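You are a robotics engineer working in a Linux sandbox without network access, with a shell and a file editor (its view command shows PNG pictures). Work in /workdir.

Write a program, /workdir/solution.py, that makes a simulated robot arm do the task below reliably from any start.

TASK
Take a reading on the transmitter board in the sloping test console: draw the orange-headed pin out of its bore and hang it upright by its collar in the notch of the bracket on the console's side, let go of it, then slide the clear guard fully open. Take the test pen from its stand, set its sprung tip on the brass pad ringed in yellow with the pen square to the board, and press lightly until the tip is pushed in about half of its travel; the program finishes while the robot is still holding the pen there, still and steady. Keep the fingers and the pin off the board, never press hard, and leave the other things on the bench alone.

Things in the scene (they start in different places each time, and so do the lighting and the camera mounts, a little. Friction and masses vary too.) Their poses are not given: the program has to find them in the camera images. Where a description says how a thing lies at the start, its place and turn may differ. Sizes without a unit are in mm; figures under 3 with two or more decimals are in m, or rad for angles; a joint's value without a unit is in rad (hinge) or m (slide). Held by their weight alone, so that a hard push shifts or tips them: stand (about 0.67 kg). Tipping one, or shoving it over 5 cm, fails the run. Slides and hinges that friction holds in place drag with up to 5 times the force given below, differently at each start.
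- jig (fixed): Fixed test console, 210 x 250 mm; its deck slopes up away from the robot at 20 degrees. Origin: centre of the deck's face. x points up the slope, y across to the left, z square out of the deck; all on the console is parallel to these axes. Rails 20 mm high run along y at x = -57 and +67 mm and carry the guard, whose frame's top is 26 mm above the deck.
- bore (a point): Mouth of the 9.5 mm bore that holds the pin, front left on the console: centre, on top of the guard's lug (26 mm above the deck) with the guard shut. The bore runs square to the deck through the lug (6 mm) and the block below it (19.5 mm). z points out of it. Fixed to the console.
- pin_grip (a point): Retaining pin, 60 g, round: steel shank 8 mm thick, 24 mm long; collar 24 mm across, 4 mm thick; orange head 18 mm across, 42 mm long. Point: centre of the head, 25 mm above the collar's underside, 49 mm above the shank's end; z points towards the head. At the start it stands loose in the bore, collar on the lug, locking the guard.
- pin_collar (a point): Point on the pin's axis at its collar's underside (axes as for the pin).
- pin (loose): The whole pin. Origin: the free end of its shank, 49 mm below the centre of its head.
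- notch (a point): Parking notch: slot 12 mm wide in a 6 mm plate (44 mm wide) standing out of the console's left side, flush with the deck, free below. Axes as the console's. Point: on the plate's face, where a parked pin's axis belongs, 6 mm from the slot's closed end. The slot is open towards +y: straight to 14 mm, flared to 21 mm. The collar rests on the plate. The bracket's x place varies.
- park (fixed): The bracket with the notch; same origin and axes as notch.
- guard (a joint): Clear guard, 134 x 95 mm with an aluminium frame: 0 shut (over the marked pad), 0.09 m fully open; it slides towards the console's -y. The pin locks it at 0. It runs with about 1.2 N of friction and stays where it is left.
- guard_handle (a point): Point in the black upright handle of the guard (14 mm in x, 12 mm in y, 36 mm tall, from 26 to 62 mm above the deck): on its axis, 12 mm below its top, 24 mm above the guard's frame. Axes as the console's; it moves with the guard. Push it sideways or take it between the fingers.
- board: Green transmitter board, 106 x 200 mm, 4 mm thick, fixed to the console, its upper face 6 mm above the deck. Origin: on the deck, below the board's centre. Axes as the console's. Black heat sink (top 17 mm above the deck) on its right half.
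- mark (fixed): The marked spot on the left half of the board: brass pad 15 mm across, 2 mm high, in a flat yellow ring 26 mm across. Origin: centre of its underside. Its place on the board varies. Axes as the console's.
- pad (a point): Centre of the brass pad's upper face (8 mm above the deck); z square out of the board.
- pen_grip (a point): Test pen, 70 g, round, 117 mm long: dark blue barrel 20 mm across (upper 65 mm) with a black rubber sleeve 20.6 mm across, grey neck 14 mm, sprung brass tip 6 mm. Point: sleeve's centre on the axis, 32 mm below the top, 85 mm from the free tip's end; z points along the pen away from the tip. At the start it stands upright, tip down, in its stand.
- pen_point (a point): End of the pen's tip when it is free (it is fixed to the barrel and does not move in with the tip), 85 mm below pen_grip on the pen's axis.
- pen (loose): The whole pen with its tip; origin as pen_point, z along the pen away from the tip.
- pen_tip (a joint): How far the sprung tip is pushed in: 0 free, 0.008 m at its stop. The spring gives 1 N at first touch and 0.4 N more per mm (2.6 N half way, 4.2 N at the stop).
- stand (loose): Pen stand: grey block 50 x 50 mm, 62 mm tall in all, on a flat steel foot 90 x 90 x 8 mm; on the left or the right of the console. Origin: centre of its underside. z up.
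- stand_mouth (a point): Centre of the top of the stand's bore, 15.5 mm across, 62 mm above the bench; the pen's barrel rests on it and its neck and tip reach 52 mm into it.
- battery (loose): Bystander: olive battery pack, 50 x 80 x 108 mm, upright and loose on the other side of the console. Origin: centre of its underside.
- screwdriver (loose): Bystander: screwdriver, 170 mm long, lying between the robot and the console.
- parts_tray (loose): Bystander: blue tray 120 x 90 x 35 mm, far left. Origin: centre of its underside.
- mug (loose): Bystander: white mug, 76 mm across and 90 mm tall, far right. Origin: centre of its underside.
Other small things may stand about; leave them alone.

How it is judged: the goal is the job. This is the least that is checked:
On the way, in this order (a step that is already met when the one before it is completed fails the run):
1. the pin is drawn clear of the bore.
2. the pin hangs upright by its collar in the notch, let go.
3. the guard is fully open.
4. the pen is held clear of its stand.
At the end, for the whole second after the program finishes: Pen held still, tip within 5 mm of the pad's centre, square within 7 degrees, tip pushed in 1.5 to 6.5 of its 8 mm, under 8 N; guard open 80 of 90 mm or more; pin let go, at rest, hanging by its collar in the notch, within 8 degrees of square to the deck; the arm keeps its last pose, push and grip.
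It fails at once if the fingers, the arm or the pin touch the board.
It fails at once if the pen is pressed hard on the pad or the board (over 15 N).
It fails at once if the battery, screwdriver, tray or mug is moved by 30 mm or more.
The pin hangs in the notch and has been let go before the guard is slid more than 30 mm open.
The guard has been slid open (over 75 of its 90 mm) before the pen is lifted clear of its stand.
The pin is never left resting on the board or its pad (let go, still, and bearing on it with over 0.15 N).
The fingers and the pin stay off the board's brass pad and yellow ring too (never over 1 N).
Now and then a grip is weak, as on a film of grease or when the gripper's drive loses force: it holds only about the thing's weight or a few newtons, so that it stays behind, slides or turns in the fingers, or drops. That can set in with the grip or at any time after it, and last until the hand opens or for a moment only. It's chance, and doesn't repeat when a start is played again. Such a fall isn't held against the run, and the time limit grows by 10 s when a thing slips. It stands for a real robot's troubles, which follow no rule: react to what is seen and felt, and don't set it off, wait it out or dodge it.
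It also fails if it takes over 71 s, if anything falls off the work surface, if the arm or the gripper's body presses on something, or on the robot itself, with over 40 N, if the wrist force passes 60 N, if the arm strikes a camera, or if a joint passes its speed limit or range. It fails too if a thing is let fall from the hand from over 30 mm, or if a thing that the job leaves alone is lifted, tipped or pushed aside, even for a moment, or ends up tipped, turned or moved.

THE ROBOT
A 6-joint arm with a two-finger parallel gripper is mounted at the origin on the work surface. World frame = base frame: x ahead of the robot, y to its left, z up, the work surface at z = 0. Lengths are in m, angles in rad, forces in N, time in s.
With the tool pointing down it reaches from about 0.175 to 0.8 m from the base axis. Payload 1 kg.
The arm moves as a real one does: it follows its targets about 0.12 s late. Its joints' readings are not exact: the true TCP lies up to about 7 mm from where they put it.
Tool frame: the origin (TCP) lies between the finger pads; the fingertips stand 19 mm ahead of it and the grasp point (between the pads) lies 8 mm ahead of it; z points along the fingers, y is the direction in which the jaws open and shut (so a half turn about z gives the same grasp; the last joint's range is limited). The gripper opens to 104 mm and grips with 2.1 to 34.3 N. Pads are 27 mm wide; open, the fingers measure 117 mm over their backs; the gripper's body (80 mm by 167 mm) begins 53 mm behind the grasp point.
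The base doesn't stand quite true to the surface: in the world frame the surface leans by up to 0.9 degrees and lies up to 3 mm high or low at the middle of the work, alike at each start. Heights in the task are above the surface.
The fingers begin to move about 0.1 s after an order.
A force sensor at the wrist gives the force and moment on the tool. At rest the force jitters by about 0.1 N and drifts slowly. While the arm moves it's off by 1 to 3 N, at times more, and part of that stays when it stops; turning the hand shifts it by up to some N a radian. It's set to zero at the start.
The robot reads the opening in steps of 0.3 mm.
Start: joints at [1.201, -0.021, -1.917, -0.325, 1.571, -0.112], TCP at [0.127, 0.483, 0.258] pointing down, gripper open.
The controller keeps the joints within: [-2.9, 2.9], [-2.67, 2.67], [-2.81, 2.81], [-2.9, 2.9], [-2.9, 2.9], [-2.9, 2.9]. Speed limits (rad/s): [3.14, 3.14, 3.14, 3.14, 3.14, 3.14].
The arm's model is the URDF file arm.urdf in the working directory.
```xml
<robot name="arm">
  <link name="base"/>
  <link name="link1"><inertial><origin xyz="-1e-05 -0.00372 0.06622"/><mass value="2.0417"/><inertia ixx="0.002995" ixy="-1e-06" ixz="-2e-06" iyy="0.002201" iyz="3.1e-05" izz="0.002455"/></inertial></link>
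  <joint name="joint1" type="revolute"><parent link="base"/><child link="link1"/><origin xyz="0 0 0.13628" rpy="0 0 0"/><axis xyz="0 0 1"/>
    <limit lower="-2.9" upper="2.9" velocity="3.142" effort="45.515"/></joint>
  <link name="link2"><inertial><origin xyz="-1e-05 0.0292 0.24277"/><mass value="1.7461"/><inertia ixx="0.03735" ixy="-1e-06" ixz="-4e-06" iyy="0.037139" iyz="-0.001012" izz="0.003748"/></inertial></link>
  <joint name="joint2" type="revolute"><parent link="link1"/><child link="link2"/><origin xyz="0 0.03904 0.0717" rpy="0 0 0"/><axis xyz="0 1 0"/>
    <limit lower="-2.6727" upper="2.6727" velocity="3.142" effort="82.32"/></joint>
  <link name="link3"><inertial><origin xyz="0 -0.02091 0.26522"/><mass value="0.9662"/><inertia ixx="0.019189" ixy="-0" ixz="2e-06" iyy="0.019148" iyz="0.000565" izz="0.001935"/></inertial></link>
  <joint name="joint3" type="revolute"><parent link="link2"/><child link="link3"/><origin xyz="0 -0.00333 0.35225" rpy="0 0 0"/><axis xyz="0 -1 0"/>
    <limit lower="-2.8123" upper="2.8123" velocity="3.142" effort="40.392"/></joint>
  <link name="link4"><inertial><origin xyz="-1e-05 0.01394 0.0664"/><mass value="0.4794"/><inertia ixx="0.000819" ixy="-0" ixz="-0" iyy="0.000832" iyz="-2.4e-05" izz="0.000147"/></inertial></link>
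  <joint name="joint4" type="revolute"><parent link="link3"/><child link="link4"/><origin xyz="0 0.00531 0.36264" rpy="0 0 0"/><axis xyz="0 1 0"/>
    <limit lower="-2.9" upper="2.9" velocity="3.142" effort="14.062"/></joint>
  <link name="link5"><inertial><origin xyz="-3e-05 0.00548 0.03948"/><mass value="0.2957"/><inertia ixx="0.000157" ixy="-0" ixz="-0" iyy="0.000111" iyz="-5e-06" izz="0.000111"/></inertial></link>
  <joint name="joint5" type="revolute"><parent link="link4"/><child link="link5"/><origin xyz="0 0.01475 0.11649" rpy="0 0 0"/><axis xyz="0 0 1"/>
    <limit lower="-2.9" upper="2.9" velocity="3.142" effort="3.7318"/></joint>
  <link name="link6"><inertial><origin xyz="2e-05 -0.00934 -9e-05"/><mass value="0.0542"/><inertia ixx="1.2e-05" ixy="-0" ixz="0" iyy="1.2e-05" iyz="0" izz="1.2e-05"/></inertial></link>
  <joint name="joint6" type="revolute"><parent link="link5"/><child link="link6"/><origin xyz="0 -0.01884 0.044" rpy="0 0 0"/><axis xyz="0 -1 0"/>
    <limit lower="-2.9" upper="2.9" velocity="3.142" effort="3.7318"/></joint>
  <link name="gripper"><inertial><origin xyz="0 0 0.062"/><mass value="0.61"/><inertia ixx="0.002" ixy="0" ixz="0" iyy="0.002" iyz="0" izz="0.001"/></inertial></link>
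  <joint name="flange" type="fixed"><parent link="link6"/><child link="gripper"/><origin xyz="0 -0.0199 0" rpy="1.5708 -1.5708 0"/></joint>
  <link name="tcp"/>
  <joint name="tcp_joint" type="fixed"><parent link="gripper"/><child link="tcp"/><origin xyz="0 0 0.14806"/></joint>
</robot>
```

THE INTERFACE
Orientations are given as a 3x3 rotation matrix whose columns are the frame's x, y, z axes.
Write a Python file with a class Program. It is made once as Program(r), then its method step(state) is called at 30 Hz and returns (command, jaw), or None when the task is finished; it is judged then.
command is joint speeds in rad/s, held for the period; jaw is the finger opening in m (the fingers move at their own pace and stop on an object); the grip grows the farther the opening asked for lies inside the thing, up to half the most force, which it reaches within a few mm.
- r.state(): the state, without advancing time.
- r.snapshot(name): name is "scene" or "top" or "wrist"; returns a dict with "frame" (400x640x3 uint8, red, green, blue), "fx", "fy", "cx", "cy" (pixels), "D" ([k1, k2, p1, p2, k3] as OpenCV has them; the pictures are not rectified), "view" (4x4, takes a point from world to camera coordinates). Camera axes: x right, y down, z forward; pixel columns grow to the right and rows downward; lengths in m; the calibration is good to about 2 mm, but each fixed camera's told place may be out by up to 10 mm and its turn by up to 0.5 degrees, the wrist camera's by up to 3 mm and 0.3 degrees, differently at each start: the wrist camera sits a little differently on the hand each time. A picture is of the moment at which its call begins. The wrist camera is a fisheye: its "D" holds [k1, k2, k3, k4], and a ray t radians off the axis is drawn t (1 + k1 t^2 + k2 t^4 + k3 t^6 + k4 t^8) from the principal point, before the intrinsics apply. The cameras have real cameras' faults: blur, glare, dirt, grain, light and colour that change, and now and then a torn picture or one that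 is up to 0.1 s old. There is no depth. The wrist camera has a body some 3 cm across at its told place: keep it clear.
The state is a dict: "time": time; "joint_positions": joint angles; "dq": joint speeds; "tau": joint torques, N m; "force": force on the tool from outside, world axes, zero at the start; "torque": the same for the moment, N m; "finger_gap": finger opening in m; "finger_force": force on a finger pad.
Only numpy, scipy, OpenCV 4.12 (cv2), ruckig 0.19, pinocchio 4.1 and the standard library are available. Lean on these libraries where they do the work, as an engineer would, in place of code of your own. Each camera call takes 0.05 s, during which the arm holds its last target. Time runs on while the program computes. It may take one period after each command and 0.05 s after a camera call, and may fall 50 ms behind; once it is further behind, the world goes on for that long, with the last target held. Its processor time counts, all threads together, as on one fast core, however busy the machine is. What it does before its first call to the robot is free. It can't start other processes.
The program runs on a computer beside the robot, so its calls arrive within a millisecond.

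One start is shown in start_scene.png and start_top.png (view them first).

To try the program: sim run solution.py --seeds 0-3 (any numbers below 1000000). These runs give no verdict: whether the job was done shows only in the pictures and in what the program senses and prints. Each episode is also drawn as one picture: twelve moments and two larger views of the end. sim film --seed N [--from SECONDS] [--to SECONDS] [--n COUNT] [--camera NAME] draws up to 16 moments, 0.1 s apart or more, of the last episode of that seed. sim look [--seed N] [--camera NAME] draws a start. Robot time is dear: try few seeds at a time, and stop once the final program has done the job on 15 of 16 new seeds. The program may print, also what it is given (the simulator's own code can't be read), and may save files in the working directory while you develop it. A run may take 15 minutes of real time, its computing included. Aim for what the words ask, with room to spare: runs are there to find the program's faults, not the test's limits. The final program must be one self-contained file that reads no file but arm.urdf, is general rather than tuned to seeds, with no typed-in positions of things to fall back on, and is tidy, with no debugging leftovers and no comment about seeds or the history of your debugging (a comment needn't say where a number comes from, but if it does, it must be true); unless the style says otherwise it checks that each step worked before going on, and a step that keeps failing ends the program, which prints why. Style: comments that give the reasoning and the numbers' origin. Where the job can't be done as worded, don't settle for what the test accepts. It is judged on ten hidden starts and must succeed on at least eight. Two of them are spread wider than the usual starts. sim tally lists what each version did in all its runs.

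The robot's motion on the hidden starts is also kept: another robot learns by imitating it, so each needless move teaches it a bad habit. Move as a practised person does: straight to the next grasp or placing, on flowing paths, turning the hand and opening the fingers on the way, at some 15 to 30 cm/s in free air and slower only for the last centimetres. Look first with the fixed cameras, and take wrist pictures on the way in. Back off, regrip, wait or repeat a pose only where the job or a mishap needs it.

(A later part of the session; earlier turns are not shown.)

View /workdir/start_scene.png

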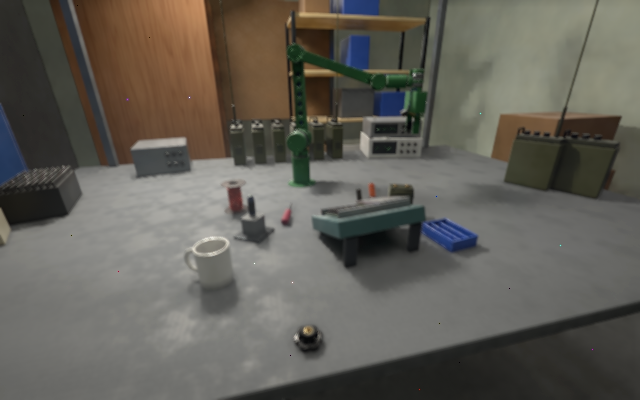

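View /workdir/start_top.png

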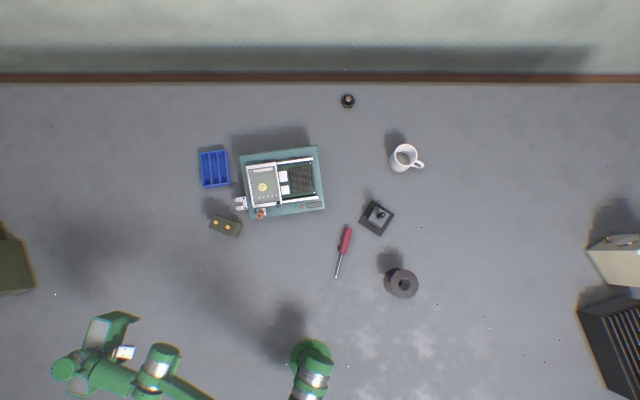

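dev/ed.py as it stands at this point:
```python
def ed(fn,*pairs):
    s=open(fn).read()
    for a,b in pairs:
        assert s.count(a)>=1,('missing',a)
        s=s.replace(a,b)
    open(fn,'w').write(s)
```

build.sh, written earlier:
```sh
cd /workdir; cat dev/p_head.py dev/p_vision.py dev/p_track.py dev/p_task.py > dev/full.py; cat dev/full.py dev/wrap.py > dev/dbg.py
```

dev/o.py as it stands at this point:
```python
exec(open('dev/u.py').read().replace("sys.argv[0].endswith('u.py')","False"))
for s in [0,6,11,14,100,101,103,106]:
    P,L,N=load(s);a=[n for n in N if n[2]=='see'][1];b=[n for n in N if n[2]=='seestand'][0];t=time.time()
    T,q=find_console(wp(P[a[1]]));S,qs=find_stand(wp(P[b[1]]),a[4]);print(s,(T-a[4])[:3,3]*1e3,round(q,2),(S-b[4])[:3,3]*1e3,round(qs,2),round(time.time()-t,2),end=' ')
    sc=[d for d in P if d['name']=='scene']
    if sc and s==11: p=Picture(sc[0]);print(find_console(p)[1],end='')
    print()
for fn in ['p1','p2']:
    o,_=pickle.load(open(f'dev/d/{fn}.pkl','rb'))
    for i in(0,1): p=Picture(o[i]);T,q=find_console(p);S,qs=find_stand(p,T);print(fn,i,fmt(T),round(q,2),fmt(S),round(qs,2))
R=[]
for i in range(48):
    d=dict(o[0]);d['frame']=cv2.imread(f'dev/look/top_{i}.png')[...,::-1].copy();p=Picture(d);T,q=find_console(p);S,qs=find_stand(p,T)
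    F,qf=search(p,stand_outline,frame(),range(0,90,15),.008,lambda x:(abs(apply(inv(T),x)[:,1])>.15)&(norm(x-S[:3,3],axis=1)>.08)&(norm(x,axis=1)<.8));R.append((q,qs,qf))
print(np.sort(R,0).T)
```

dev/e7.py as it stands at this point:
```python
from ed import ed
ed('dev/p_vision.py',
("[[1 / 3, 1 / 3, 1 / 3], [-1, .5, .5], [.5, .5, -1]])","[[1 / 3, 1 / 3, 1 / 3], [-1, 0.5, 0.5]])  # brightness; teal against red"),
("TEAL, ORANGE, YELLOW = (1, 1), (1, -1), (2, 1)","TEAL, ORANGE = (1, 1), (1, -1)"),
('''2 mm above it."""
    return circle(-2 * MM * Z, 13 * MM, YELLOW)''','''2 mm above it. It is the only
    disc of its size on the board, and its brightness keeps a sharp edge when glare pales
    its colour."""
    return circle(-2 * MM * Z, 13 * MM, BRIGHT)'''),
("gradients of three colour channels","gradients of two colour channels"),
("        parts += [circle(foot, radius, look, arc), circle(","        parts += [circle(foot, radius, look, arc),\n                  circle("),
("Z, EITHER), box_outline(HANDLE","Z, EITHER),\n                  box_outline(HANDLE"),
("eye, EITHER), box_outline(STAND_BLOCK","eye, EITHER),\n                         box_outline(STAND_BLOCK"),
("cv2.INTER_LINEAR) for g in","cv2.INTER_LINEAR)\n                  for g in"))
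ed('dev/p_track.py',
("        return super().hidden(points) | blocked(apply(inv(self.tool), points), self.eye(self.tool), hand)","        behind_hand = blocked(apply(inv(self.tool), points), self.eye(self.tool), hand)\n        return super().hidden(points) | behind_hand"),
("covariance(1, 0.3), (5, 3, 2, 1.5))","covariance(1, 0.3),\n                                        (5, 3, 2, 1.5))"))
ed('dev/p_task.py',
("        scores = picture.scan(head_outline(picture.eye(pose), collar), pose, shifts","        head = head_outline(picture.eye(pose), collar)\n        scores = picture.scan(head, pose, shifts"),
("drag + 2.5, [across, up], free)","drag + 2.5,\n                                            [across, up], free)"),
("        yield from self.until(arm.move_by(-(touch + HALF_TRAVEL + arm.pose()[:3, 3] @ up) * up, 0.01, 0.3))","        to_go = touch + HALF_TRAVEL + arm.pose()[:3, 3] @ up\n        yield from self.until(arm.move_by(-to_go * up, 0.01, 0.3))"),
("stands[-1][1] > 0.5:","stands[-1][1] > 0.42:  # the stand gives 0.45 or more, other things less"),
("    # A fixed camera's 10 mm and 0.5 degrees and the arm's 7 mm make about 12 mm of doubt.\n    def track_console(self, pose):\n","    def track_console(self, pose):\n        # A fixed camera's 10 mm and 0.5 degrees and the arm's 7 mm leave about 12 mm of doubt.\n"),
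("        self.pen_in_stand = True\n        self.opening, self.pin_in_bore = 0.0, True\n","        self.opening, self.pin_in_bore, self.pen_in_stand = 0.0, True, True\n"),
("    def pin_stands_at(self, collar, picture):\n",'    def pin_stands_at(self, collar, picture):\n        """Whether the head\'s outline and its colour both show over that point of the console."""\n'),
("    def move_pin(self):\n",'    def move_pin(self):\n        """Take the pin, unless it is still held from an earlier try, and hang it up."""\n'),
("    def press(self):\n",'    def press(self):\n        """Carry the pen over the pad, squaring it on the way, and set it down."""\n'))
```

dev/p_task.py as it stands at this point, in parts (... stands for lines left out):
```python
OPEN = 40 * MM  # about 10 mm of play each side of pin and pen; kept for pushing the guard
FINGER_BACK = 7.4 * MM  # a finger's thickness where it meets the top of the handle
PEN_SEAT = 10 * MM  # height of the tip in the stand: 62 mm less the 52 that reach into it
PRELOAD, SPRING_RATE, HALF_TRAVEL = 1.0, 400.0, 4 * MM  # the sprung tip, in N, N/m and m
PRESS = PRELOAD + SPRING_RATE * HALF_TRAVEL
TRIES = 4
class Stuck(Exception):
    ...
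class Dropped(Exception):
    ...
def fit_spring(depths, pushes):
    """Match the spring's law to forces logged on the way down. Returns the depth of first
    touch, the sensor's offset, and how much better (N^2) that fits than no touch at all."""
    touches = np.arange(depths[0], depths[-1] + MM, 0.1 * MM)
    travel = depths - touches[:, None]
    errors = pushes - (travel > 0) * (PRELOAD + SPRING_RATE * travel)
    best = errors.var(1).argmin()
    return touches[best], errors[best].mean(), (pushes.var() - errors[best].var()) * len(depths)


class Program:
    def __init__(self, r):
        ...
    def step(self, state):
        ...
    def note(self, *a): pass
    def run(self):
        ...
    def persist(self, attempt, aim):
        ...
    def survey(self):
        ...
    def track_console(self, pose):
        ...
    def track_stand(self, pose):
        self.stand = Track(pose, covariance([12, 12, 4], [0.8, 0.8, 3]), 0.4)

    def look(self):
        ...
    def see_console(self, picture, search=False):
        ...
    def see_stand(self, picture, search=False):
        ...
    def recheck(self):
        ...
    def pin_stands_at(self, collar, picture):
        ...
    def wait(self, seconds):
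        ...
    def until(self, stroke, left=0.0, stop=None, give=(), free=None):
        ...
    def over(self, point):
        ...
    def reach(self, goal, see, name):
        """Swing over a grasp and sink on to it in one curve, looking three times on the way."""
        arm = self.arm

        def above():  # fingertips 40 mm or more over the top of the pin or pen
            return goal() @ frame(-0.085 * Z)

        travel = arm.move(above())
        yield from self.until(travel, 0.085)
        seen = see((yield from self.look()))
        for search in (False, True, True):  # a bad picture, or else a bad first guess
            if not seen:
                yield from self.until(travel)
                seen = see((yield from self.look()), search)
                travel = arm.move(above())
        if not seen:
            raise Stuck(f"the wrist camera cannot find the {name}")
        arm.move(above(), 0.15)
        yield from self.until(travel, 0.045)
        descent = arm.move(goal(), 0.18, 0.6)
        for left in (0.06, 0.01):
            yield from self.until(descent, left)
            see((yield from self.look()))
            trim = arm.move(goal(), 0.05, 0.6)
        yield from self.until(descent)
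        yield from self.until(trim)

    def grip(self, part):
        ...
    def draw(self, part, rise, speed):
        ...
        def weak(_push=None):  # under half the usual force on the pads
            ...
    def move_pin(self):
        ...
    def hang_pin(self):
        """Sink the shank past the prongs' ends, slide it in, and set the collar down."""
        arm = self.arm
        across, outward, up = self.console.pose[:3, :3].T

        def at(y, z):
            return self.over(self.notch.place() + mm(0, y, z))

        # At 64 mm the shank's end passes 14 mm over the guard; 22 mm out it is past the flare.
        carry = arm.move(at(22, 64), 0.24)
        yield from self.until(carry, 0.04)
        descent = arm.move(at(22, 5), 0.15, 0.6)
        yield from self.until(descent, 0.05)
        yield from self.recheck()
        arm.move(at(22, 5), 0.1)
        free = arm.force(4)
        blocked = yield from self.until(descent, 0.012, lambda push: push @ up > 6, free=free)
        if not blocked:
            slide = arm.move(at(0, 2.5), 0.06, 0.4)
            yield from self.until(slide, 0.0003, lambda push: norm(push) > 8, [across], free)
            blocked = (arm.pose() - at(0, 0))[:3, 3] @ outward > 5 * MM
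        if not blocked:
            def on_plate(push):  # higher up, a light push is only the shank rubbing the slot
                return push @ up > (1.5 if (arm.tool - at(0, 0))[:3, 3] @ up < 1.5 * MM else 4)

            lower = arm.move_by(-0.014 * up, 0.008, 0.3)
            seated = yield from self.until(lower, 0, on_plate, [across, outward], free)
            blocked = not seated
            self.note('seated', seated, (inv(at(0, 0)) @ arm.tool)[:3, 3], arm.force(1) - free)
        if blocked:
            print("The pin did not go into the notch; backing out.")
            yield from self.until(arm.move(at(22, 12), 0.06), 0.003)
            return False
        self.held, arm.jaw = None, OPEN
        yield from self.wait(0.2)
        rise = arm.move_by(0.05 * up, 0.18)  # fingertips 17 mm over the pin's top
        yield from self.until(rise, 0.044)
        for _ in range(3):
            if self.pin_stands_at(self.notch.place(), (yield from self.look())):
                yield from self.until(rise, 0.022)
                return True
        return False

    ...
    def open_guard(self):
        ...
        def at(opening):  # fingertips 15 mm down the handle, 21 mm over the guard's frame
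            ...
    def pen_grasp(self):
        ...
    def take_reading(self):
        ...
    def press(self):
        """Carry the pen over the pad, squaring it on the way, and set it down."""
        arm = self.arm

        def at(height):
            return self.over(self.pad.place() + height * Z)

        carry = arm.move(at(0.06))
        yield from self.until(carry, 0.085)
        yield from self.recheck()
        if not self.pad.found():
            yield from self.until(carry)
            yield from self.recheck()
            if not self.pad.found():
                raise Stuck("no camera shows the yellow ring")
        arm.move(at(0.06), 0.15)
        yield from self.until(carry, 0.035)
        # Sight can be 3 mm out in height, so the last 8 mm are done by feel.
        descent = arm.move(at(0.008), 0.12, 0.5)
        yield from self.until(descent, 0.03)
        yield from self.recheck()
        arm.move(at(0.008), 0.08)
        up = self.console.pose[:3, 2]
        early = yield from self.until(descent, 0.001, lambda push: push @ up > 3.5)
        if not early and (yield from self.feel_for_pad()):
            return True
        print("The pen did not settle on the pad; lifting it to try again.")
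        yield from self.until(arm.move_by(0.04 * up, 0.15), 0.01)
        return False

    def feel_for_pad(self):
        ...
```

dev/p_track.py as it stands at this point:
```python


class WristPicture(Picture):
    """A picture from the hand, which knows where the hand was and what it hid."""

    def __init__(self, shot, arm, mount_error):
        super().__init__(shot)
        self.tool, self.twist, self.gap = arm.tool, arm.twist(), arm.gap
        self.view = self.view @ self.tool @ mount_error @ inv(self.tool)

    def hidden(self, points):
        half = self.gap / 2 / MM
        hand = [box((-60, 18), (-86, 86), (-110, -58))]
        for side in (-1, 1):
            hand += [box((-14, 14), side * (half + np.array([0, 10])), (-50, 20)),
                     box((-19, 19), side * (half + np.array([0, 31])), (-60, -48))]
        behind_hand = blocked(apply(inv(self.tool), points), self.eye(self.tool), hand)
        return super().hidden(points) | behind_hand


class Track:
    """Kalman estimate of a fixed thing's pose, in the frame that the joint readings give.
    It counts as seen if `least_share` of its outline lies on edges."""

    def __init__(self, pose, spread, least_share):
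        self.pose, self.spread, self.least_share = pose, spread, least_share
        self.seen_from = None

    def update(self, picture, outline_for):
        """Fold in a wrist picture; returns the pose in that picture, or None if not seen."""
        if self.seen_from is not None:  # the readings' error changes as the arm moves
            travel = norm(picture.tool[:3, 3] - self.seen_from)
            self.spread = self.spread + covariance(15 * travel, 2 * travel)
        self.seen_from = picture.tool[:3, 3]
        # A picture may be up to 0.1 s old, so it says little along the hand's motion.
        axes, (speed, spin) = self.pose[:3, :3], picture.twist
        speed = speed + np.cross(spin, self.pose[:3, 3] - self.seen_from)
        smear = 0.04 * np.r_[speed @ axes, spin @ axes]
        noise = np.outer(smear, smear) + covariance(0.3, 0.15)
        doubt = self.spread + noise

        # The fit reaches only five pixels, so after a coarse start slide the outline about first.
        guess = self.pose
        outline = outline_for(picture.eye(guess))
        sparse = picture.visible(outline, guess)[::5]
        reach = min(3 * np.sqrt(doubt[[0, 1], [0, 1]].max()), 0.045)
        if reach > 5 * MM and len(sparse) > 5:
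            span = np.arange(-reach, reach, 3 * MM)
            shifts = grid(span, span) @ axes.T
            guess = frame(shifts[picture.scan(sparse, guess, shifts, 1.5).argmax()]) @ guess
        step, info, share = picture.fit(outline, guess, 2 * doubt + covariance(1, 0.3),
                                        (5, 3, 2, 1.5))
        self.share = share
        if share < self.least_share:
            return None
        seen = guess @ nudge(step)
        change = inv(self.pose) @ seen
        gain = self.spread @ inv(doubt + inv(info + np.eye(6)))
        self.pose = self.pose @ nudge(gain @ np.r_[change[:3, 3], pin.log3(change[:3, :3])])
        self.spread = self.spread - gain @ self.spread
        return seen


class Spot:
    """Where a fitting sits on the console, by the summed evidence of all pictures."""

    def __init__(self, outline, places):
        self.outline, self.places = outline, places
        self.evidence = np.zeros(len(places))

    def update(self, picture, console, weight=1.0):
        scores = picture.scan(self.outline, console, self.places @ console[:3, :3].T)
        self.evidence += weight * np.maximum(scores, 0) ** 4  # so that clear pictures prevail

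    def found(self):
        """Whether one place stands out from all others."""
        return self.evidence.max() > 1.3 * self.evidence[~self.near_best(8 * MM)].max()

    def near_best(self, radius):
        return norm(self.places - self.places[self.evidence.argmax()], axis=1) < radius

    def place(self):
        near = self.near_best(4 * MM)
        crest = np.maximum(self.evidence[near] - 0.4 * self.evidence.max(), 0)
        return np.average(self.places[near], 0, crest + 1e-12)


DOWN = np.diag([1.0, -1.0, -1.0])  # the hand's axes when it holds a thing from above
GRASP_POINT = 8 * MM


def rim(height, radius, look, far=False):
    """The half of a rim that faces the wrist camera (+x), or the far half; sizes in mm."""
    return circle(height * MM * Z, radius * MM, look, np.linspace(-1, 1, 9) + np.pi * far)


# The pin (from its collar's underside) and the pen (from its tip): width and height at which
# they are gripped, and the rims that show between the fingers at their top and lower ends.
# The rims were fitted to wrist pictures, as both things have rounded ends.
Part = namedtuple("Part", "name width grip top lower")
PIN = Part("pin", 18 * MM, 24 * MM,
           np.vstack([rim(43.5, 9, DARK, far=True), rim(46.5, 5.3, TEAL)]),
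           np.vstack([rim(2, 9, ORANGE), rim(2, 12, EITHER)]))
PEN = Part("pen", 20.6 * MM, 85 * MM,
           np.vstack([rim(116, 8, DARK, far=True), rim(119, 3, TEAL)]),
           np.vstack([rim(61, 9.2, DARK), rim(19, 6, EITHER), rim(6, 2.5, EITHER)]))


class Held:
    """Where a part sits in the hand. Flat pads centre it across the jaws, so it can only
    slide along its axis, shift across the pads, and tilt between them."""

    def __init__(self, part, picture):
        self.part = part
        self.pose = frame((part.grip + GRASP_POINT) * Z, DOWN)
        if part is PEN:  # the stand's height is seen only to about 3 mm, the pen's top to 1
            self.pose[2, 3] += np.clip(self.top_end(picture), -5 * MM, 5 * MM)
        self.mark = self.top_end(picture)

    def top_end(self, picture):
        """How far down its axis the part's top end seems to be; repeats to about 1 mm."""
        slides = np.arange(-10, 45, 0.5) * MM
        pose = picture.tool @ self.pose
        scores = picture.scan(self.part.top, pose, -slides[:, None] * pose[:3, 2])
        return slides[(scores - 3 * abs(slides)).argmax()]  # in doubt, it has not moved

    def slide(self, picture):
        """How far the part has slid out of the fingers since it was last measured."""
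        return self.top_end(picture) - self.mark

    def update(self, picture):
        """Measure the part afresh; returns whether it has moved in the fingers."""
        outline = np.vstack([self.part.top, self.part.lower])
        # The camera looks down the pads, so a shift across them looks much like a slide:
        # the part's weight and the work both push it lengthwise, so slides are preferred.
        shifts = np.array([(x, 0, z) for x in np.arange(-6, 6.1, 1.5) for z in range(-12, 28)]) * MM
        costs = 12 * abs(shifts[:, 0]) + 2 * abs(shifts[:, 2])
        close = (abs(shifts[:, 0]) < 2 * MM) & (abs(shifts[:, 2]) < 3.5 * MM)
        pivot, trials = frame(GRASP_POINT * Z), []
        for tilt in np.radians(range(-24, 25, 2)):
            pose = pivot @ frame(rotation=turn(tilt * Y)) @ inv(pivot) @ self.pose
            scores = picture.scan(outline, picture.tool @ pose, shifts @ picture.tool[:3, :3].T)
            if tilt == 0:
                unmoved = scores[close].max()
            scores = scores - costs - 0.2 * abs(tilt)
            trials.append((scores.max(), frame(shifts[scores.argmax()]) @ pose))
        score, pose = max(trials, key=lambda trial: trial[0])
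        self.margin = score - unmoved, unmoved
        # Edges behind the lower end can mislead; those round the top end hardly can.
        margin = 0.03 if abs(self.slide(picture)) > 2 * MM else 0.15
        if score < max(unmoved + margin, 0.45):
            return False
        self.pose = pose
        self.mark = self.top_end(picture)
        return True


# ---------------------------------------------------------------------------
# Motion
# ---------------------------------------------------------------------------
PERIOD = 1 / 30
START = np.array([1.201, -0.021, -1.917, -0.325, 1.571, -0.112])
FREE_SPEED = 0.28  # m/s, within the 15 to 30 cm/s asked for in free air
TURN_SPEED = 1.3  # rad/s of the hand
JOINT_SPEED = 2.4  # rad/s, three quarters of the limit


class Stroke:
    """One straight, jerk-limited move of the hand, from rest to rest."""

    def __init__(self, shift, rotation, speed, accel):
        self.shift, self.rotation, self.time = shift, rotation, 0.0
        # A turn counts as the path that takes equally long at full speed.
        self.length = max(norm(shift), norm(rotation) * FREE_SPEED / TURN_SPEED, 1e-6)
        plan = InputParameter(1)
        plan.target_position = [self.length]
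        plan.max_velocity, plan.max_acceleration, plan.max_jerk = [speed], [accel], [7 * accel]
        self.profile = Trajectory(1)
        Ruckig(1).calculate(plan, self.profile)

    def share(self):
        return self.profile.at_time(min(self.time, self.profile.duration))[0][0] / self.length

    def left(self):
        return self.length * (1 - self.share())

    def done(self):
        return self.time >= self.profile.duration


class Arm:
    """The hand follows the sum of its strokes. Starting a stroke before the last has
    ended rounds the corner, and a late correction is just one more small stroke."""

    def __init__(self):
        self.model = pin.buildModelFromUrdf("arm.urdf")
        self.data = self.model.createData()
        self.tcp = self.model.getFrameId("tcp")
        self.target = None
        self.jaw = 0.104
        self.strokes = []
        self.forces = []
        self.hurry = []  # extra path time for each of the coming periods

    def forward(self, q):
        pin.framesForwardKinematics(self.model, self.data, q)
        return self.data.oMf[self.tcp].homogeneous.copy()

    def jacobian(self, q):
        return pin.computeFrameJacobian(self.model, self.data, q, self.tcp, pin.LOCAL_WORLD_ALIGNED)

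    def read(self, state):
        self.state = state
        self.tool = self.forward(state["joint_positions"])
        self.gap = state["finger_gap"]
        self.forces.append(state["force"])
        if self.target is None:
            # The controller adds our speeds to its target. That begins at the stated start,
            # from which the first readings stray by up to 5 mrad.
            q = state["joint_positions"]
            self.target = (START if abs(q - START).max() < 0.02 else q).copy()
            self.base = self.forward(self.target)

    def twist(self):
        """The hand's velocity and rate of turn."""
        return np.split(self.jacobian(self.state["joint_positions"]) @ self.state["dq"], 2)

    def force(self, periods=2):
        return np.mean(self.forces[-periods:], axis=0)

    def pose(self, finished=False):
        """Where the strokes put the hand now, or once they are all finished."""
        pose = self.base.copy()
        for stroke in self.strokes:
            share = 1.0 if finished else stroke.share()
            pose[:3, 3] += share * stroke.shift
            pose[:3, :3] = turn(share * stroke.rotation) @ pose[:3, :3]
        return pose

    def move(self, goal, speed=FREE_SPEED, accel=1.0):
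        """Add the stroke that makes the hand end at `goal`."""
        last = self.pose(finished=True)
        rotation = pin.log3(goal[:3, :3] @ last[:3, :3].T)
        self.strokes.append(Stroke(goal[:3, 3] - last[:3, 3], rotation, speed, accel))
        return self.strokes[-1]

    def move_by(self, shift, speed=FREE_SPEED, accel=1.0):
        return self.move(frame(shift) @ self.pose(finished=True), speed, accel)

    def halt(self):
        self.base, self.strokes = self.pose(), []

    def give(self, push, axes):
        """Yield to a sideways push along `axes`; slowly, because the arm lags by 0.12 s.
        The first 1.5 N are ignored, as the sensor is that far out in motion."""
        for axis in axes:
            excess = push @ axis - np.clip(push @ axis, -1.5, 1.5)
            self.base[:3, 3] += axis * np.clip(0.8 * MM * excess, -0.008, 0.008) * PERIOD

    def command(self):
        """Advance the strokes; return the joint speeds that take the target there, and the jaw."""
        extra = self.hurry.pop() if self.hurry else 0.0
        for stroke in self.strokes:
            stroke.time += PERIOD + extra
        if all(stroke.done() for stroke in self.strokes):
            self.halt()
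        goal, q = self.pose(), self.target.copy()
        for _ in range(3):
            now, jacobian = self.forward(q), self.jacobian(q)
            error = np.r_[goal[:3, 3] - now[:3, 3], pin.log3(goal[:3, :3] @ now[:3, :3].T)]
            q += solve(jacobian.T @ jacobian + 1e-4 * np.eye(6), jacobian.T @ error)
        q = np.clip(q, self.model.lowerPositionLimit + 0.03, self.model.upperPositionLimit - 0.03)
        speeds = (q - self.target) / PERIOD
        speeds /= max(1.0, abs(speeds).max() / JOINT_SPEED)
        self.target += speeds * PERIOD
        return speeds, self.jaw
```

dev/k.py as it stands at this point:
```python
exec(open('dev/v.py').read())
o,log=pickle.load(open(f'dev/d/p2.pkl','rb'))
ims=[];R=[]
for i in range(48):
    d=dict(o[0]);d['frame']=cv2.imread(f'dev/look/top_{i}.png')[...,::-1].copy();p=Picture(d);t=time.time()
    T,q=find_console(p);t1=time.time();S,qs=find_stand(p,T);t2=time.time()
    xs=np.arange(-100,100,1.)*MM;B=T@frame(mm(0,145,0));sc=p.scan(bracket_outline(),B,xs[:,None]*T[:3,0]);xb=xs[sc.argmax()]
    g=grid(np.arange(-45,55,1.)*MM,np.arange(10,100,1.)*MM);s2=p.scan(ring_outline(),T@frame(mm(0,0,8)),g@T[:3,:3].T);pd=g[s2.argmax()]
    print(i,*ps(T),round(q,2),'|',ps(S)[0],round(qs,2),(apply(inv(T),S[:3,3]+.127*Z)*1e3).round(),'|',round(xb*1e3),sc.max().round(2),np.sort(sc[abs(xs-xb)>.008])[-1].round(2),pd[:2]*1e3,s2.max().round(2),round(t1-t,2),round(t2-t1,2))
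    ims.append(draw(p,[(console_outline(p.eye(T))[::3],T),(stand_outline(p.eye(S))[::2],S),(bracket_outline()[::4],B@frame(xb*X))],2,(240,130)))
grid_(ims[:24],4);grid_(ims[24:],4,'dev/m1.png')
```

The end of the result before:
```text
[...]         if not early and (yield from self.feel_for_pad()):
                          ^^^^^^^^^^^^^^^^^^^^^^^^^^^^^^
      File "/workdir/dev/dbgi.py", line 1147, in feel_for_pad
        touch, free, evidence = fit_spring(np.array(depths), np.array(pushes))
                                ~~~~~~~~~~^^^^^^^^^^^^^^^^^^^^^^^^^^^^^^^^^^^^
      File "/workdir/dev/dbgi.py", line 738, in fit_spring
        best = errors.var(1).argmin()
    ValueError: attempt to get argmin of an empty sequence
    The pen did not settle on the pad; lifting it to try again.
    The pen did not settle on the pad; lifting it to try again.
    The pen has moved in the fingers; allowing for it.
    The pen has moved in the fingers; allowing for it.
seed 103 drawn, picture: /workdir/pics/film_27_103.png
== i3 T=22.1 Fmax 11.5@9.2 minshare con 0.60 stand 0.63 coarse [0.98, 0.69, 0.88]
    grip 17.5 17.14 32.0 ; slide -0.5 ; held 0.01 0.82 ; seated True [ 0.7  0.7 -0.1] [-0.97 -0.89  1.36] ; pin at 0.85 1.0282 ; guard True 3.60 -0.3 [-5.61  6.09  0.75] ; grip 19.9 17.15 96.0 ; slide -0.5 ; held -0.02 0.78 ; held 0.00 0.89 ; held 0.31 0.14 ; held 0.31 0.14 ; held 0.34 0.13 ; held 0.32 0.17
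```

```bash
cd /workdir; cat > dev/o.py <<'E'
exec(open('dev/u.py').read().replace("sys.argv[0].endswith('u.py')","False"))
ims=[]
for s in sys.argv[1:]:
    P,L,N=load(s)
    for n in N:
        if n[2]=='held':
          print(s,round(n[0],1),*[fmt(a) for a in n[3:]]);p=wp(P[n[1]]);part=PIN if n[0]<9 else PEN
          im=cv2.resize((255*(p.rgb[185:295,305:365,::-1]/255)**.7).astype('u1'),None,fx=5,fy=5,interpolation=cv2.INTER_CUBIC)
          for u in p.place(np.vstack([part.top,part.lower]),p.tool@n[5])[0]: cv2.circle(im,tuple(((u-[305,185]+.5)*5).astype(int)),1,(255,0,255),-1)
          ims.append(im)
grid_(ims[1:],6)
curves(L,14,30)
E
python dev/o.py i3
```

View /workdir/dev/m.png

View /workdir/dev/m1.png

```text
i3 5.3 0.0092 0.8245 [ 0.  0. 32.][  0.   0. 180.] -0.0005
i3 13.9 -0.0220 0.7751 [ 0.  0. 96.][  0.   0. 180.] 0.0000
i3 14.5 0.0000 0.8851 [ 0.  0. 96.][  0.   0. 180.] 0.0000
i3 17.6 0.3116 0.1367 [ 0.  0. 96.][  0.   0. 180.] 0.0255
i3 18.1 0.3063 0.1381 [ 0.  0. 96.][  0.   0. 180.] 0.0215
i3 21.2 0.3394 0.1289 [ 10.6   0.  116.8][  0.   4. 180.] 0.0000
i3 21.7 0.3235 0.1717 [ 29.4   0.  135.3][  0.  14. 180.] 0.0000
```

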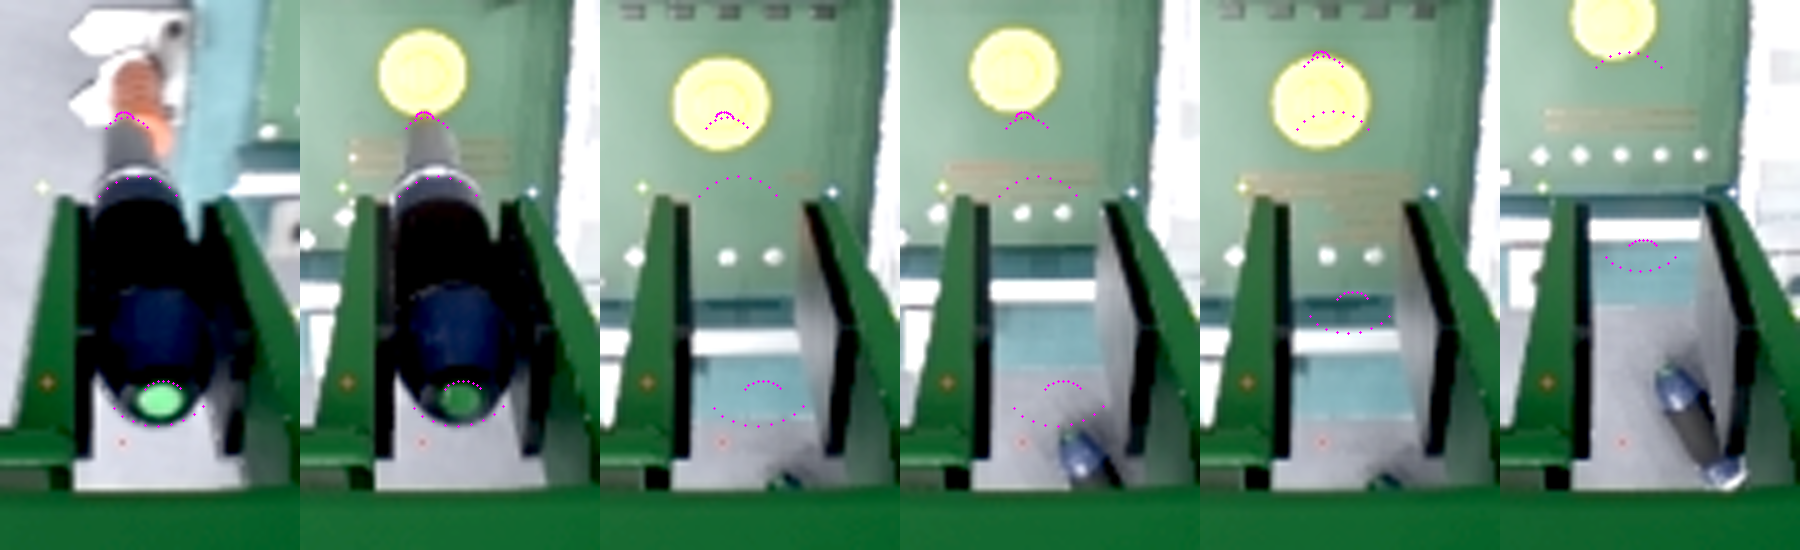

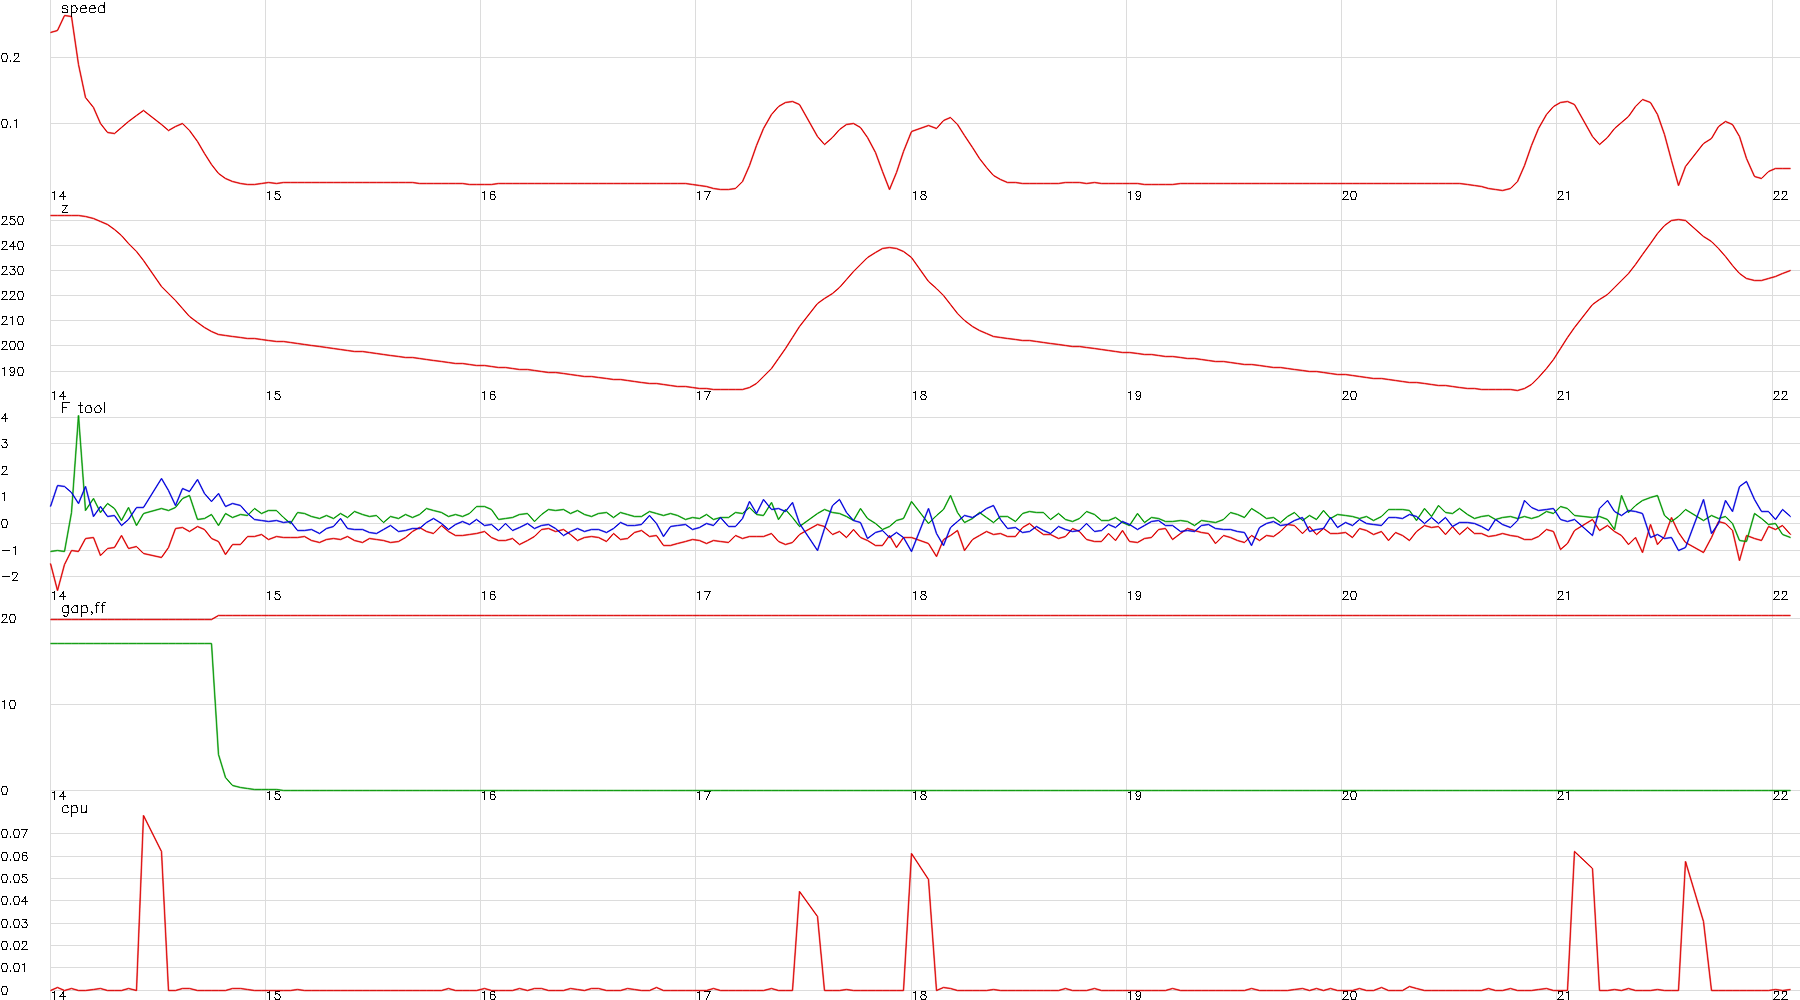

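```bash
cd /workdir; cat > dev/e8.py <<'E'
from ed import ed
ed('dev/p_task.py',
("np.arange(depths[0], depths[-1] + MM, 0.1 * MM)","np.arange(depths.min(), depths.max() + MM, 0.1 * MM)"),
('''        arm.move(at(0.008), 0.08)
        up = self.console.pose[:3, 2]
        early = yield from self.until(descent, 0.001, lambda push: push @ up > 3.5)
''','''        trim = arm.move(at(0.008), 0.08)
        up = self.console.pose[:3, 2]
        last = max(descent, trim, key=Stroke.time_left)
        early = yield from self.until(last, 0.001, lambda push: push @ up > 3.5)
'''),
('''        arm.move(at(22, 5), 0.1)
        free = arm.force(4)
        blocked = yield from self.until(descent, 0.012,''','''        trim = arm.move(at(22, 5), 0.1)
        free = arm.force(4)
        last = max(descent, trim, key=Stroke.time_left)
        blocked = yield from self.until(last, 0.012,'''),
("        yield from self.until(descent)\n        yield from self.until(trim)\n","        yield from self.until(max(descent, trim, key=Stroke.time_left))\n"),
("[0.8, 0.8, 3]), 0.4)","[0.8, 0.8, 3]), 0.42)"))
ed('dev/p_track.py',("    def done(self):\n        return self.time >= self.profile.duration","    def time_left(self):\n        return self.profile.duration - self.time\n\n    def done(self):\n        return self.time_left() <= 0"),("margin, 0.45)","margin, 0.5)"))
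E
python dev/e8.py; sh dev/build.sh; cat > dev/o.py <<'E'
exec(open('dev/u.py').read().replace("sys.argv[0].endswith('u.py')","False"))
o,_=pickle.load(open(f'dev/d/p2.pkl','rb'));ims=[]
for i in range(48):
    d=dict(o[0]);d['frame']=cv2.imread(f'dev/look/top_{i}.png')[...,::-1].copy();p=Picture(d);T,q=find_console(p);S,qs=find_stand(p,T)
    F,qf=search(p,stand_outline,frame(),range(0,90,15),.008,lambda x:(abs(apply(inv(T),x)[:,1])>.15)&(norm(x-S[:3,3],axis=1)>.08)&(norm(x,axis=1)<.8))
    if qs-qf<.17 and i!=11:
        print(i,round(qs,2),round(qf,2))
        ims+=[draw(p,[(stand_outline(p.eye(A)),A)],6,(50,50)) for A in(S,F)]
grid_(ims,6)
E
python dev/o.py
```

View /workdir/dev/m.png

```text
2 0.48 0.47
3 0.6 0.46
15 0.55 0.46
17 0.54 0.4
19 0.46 0.33
21 0.57 0.48
22 0.56 0.43
27 0.61 0.46
29 0.52 0.4
38 0.53 0.39
```

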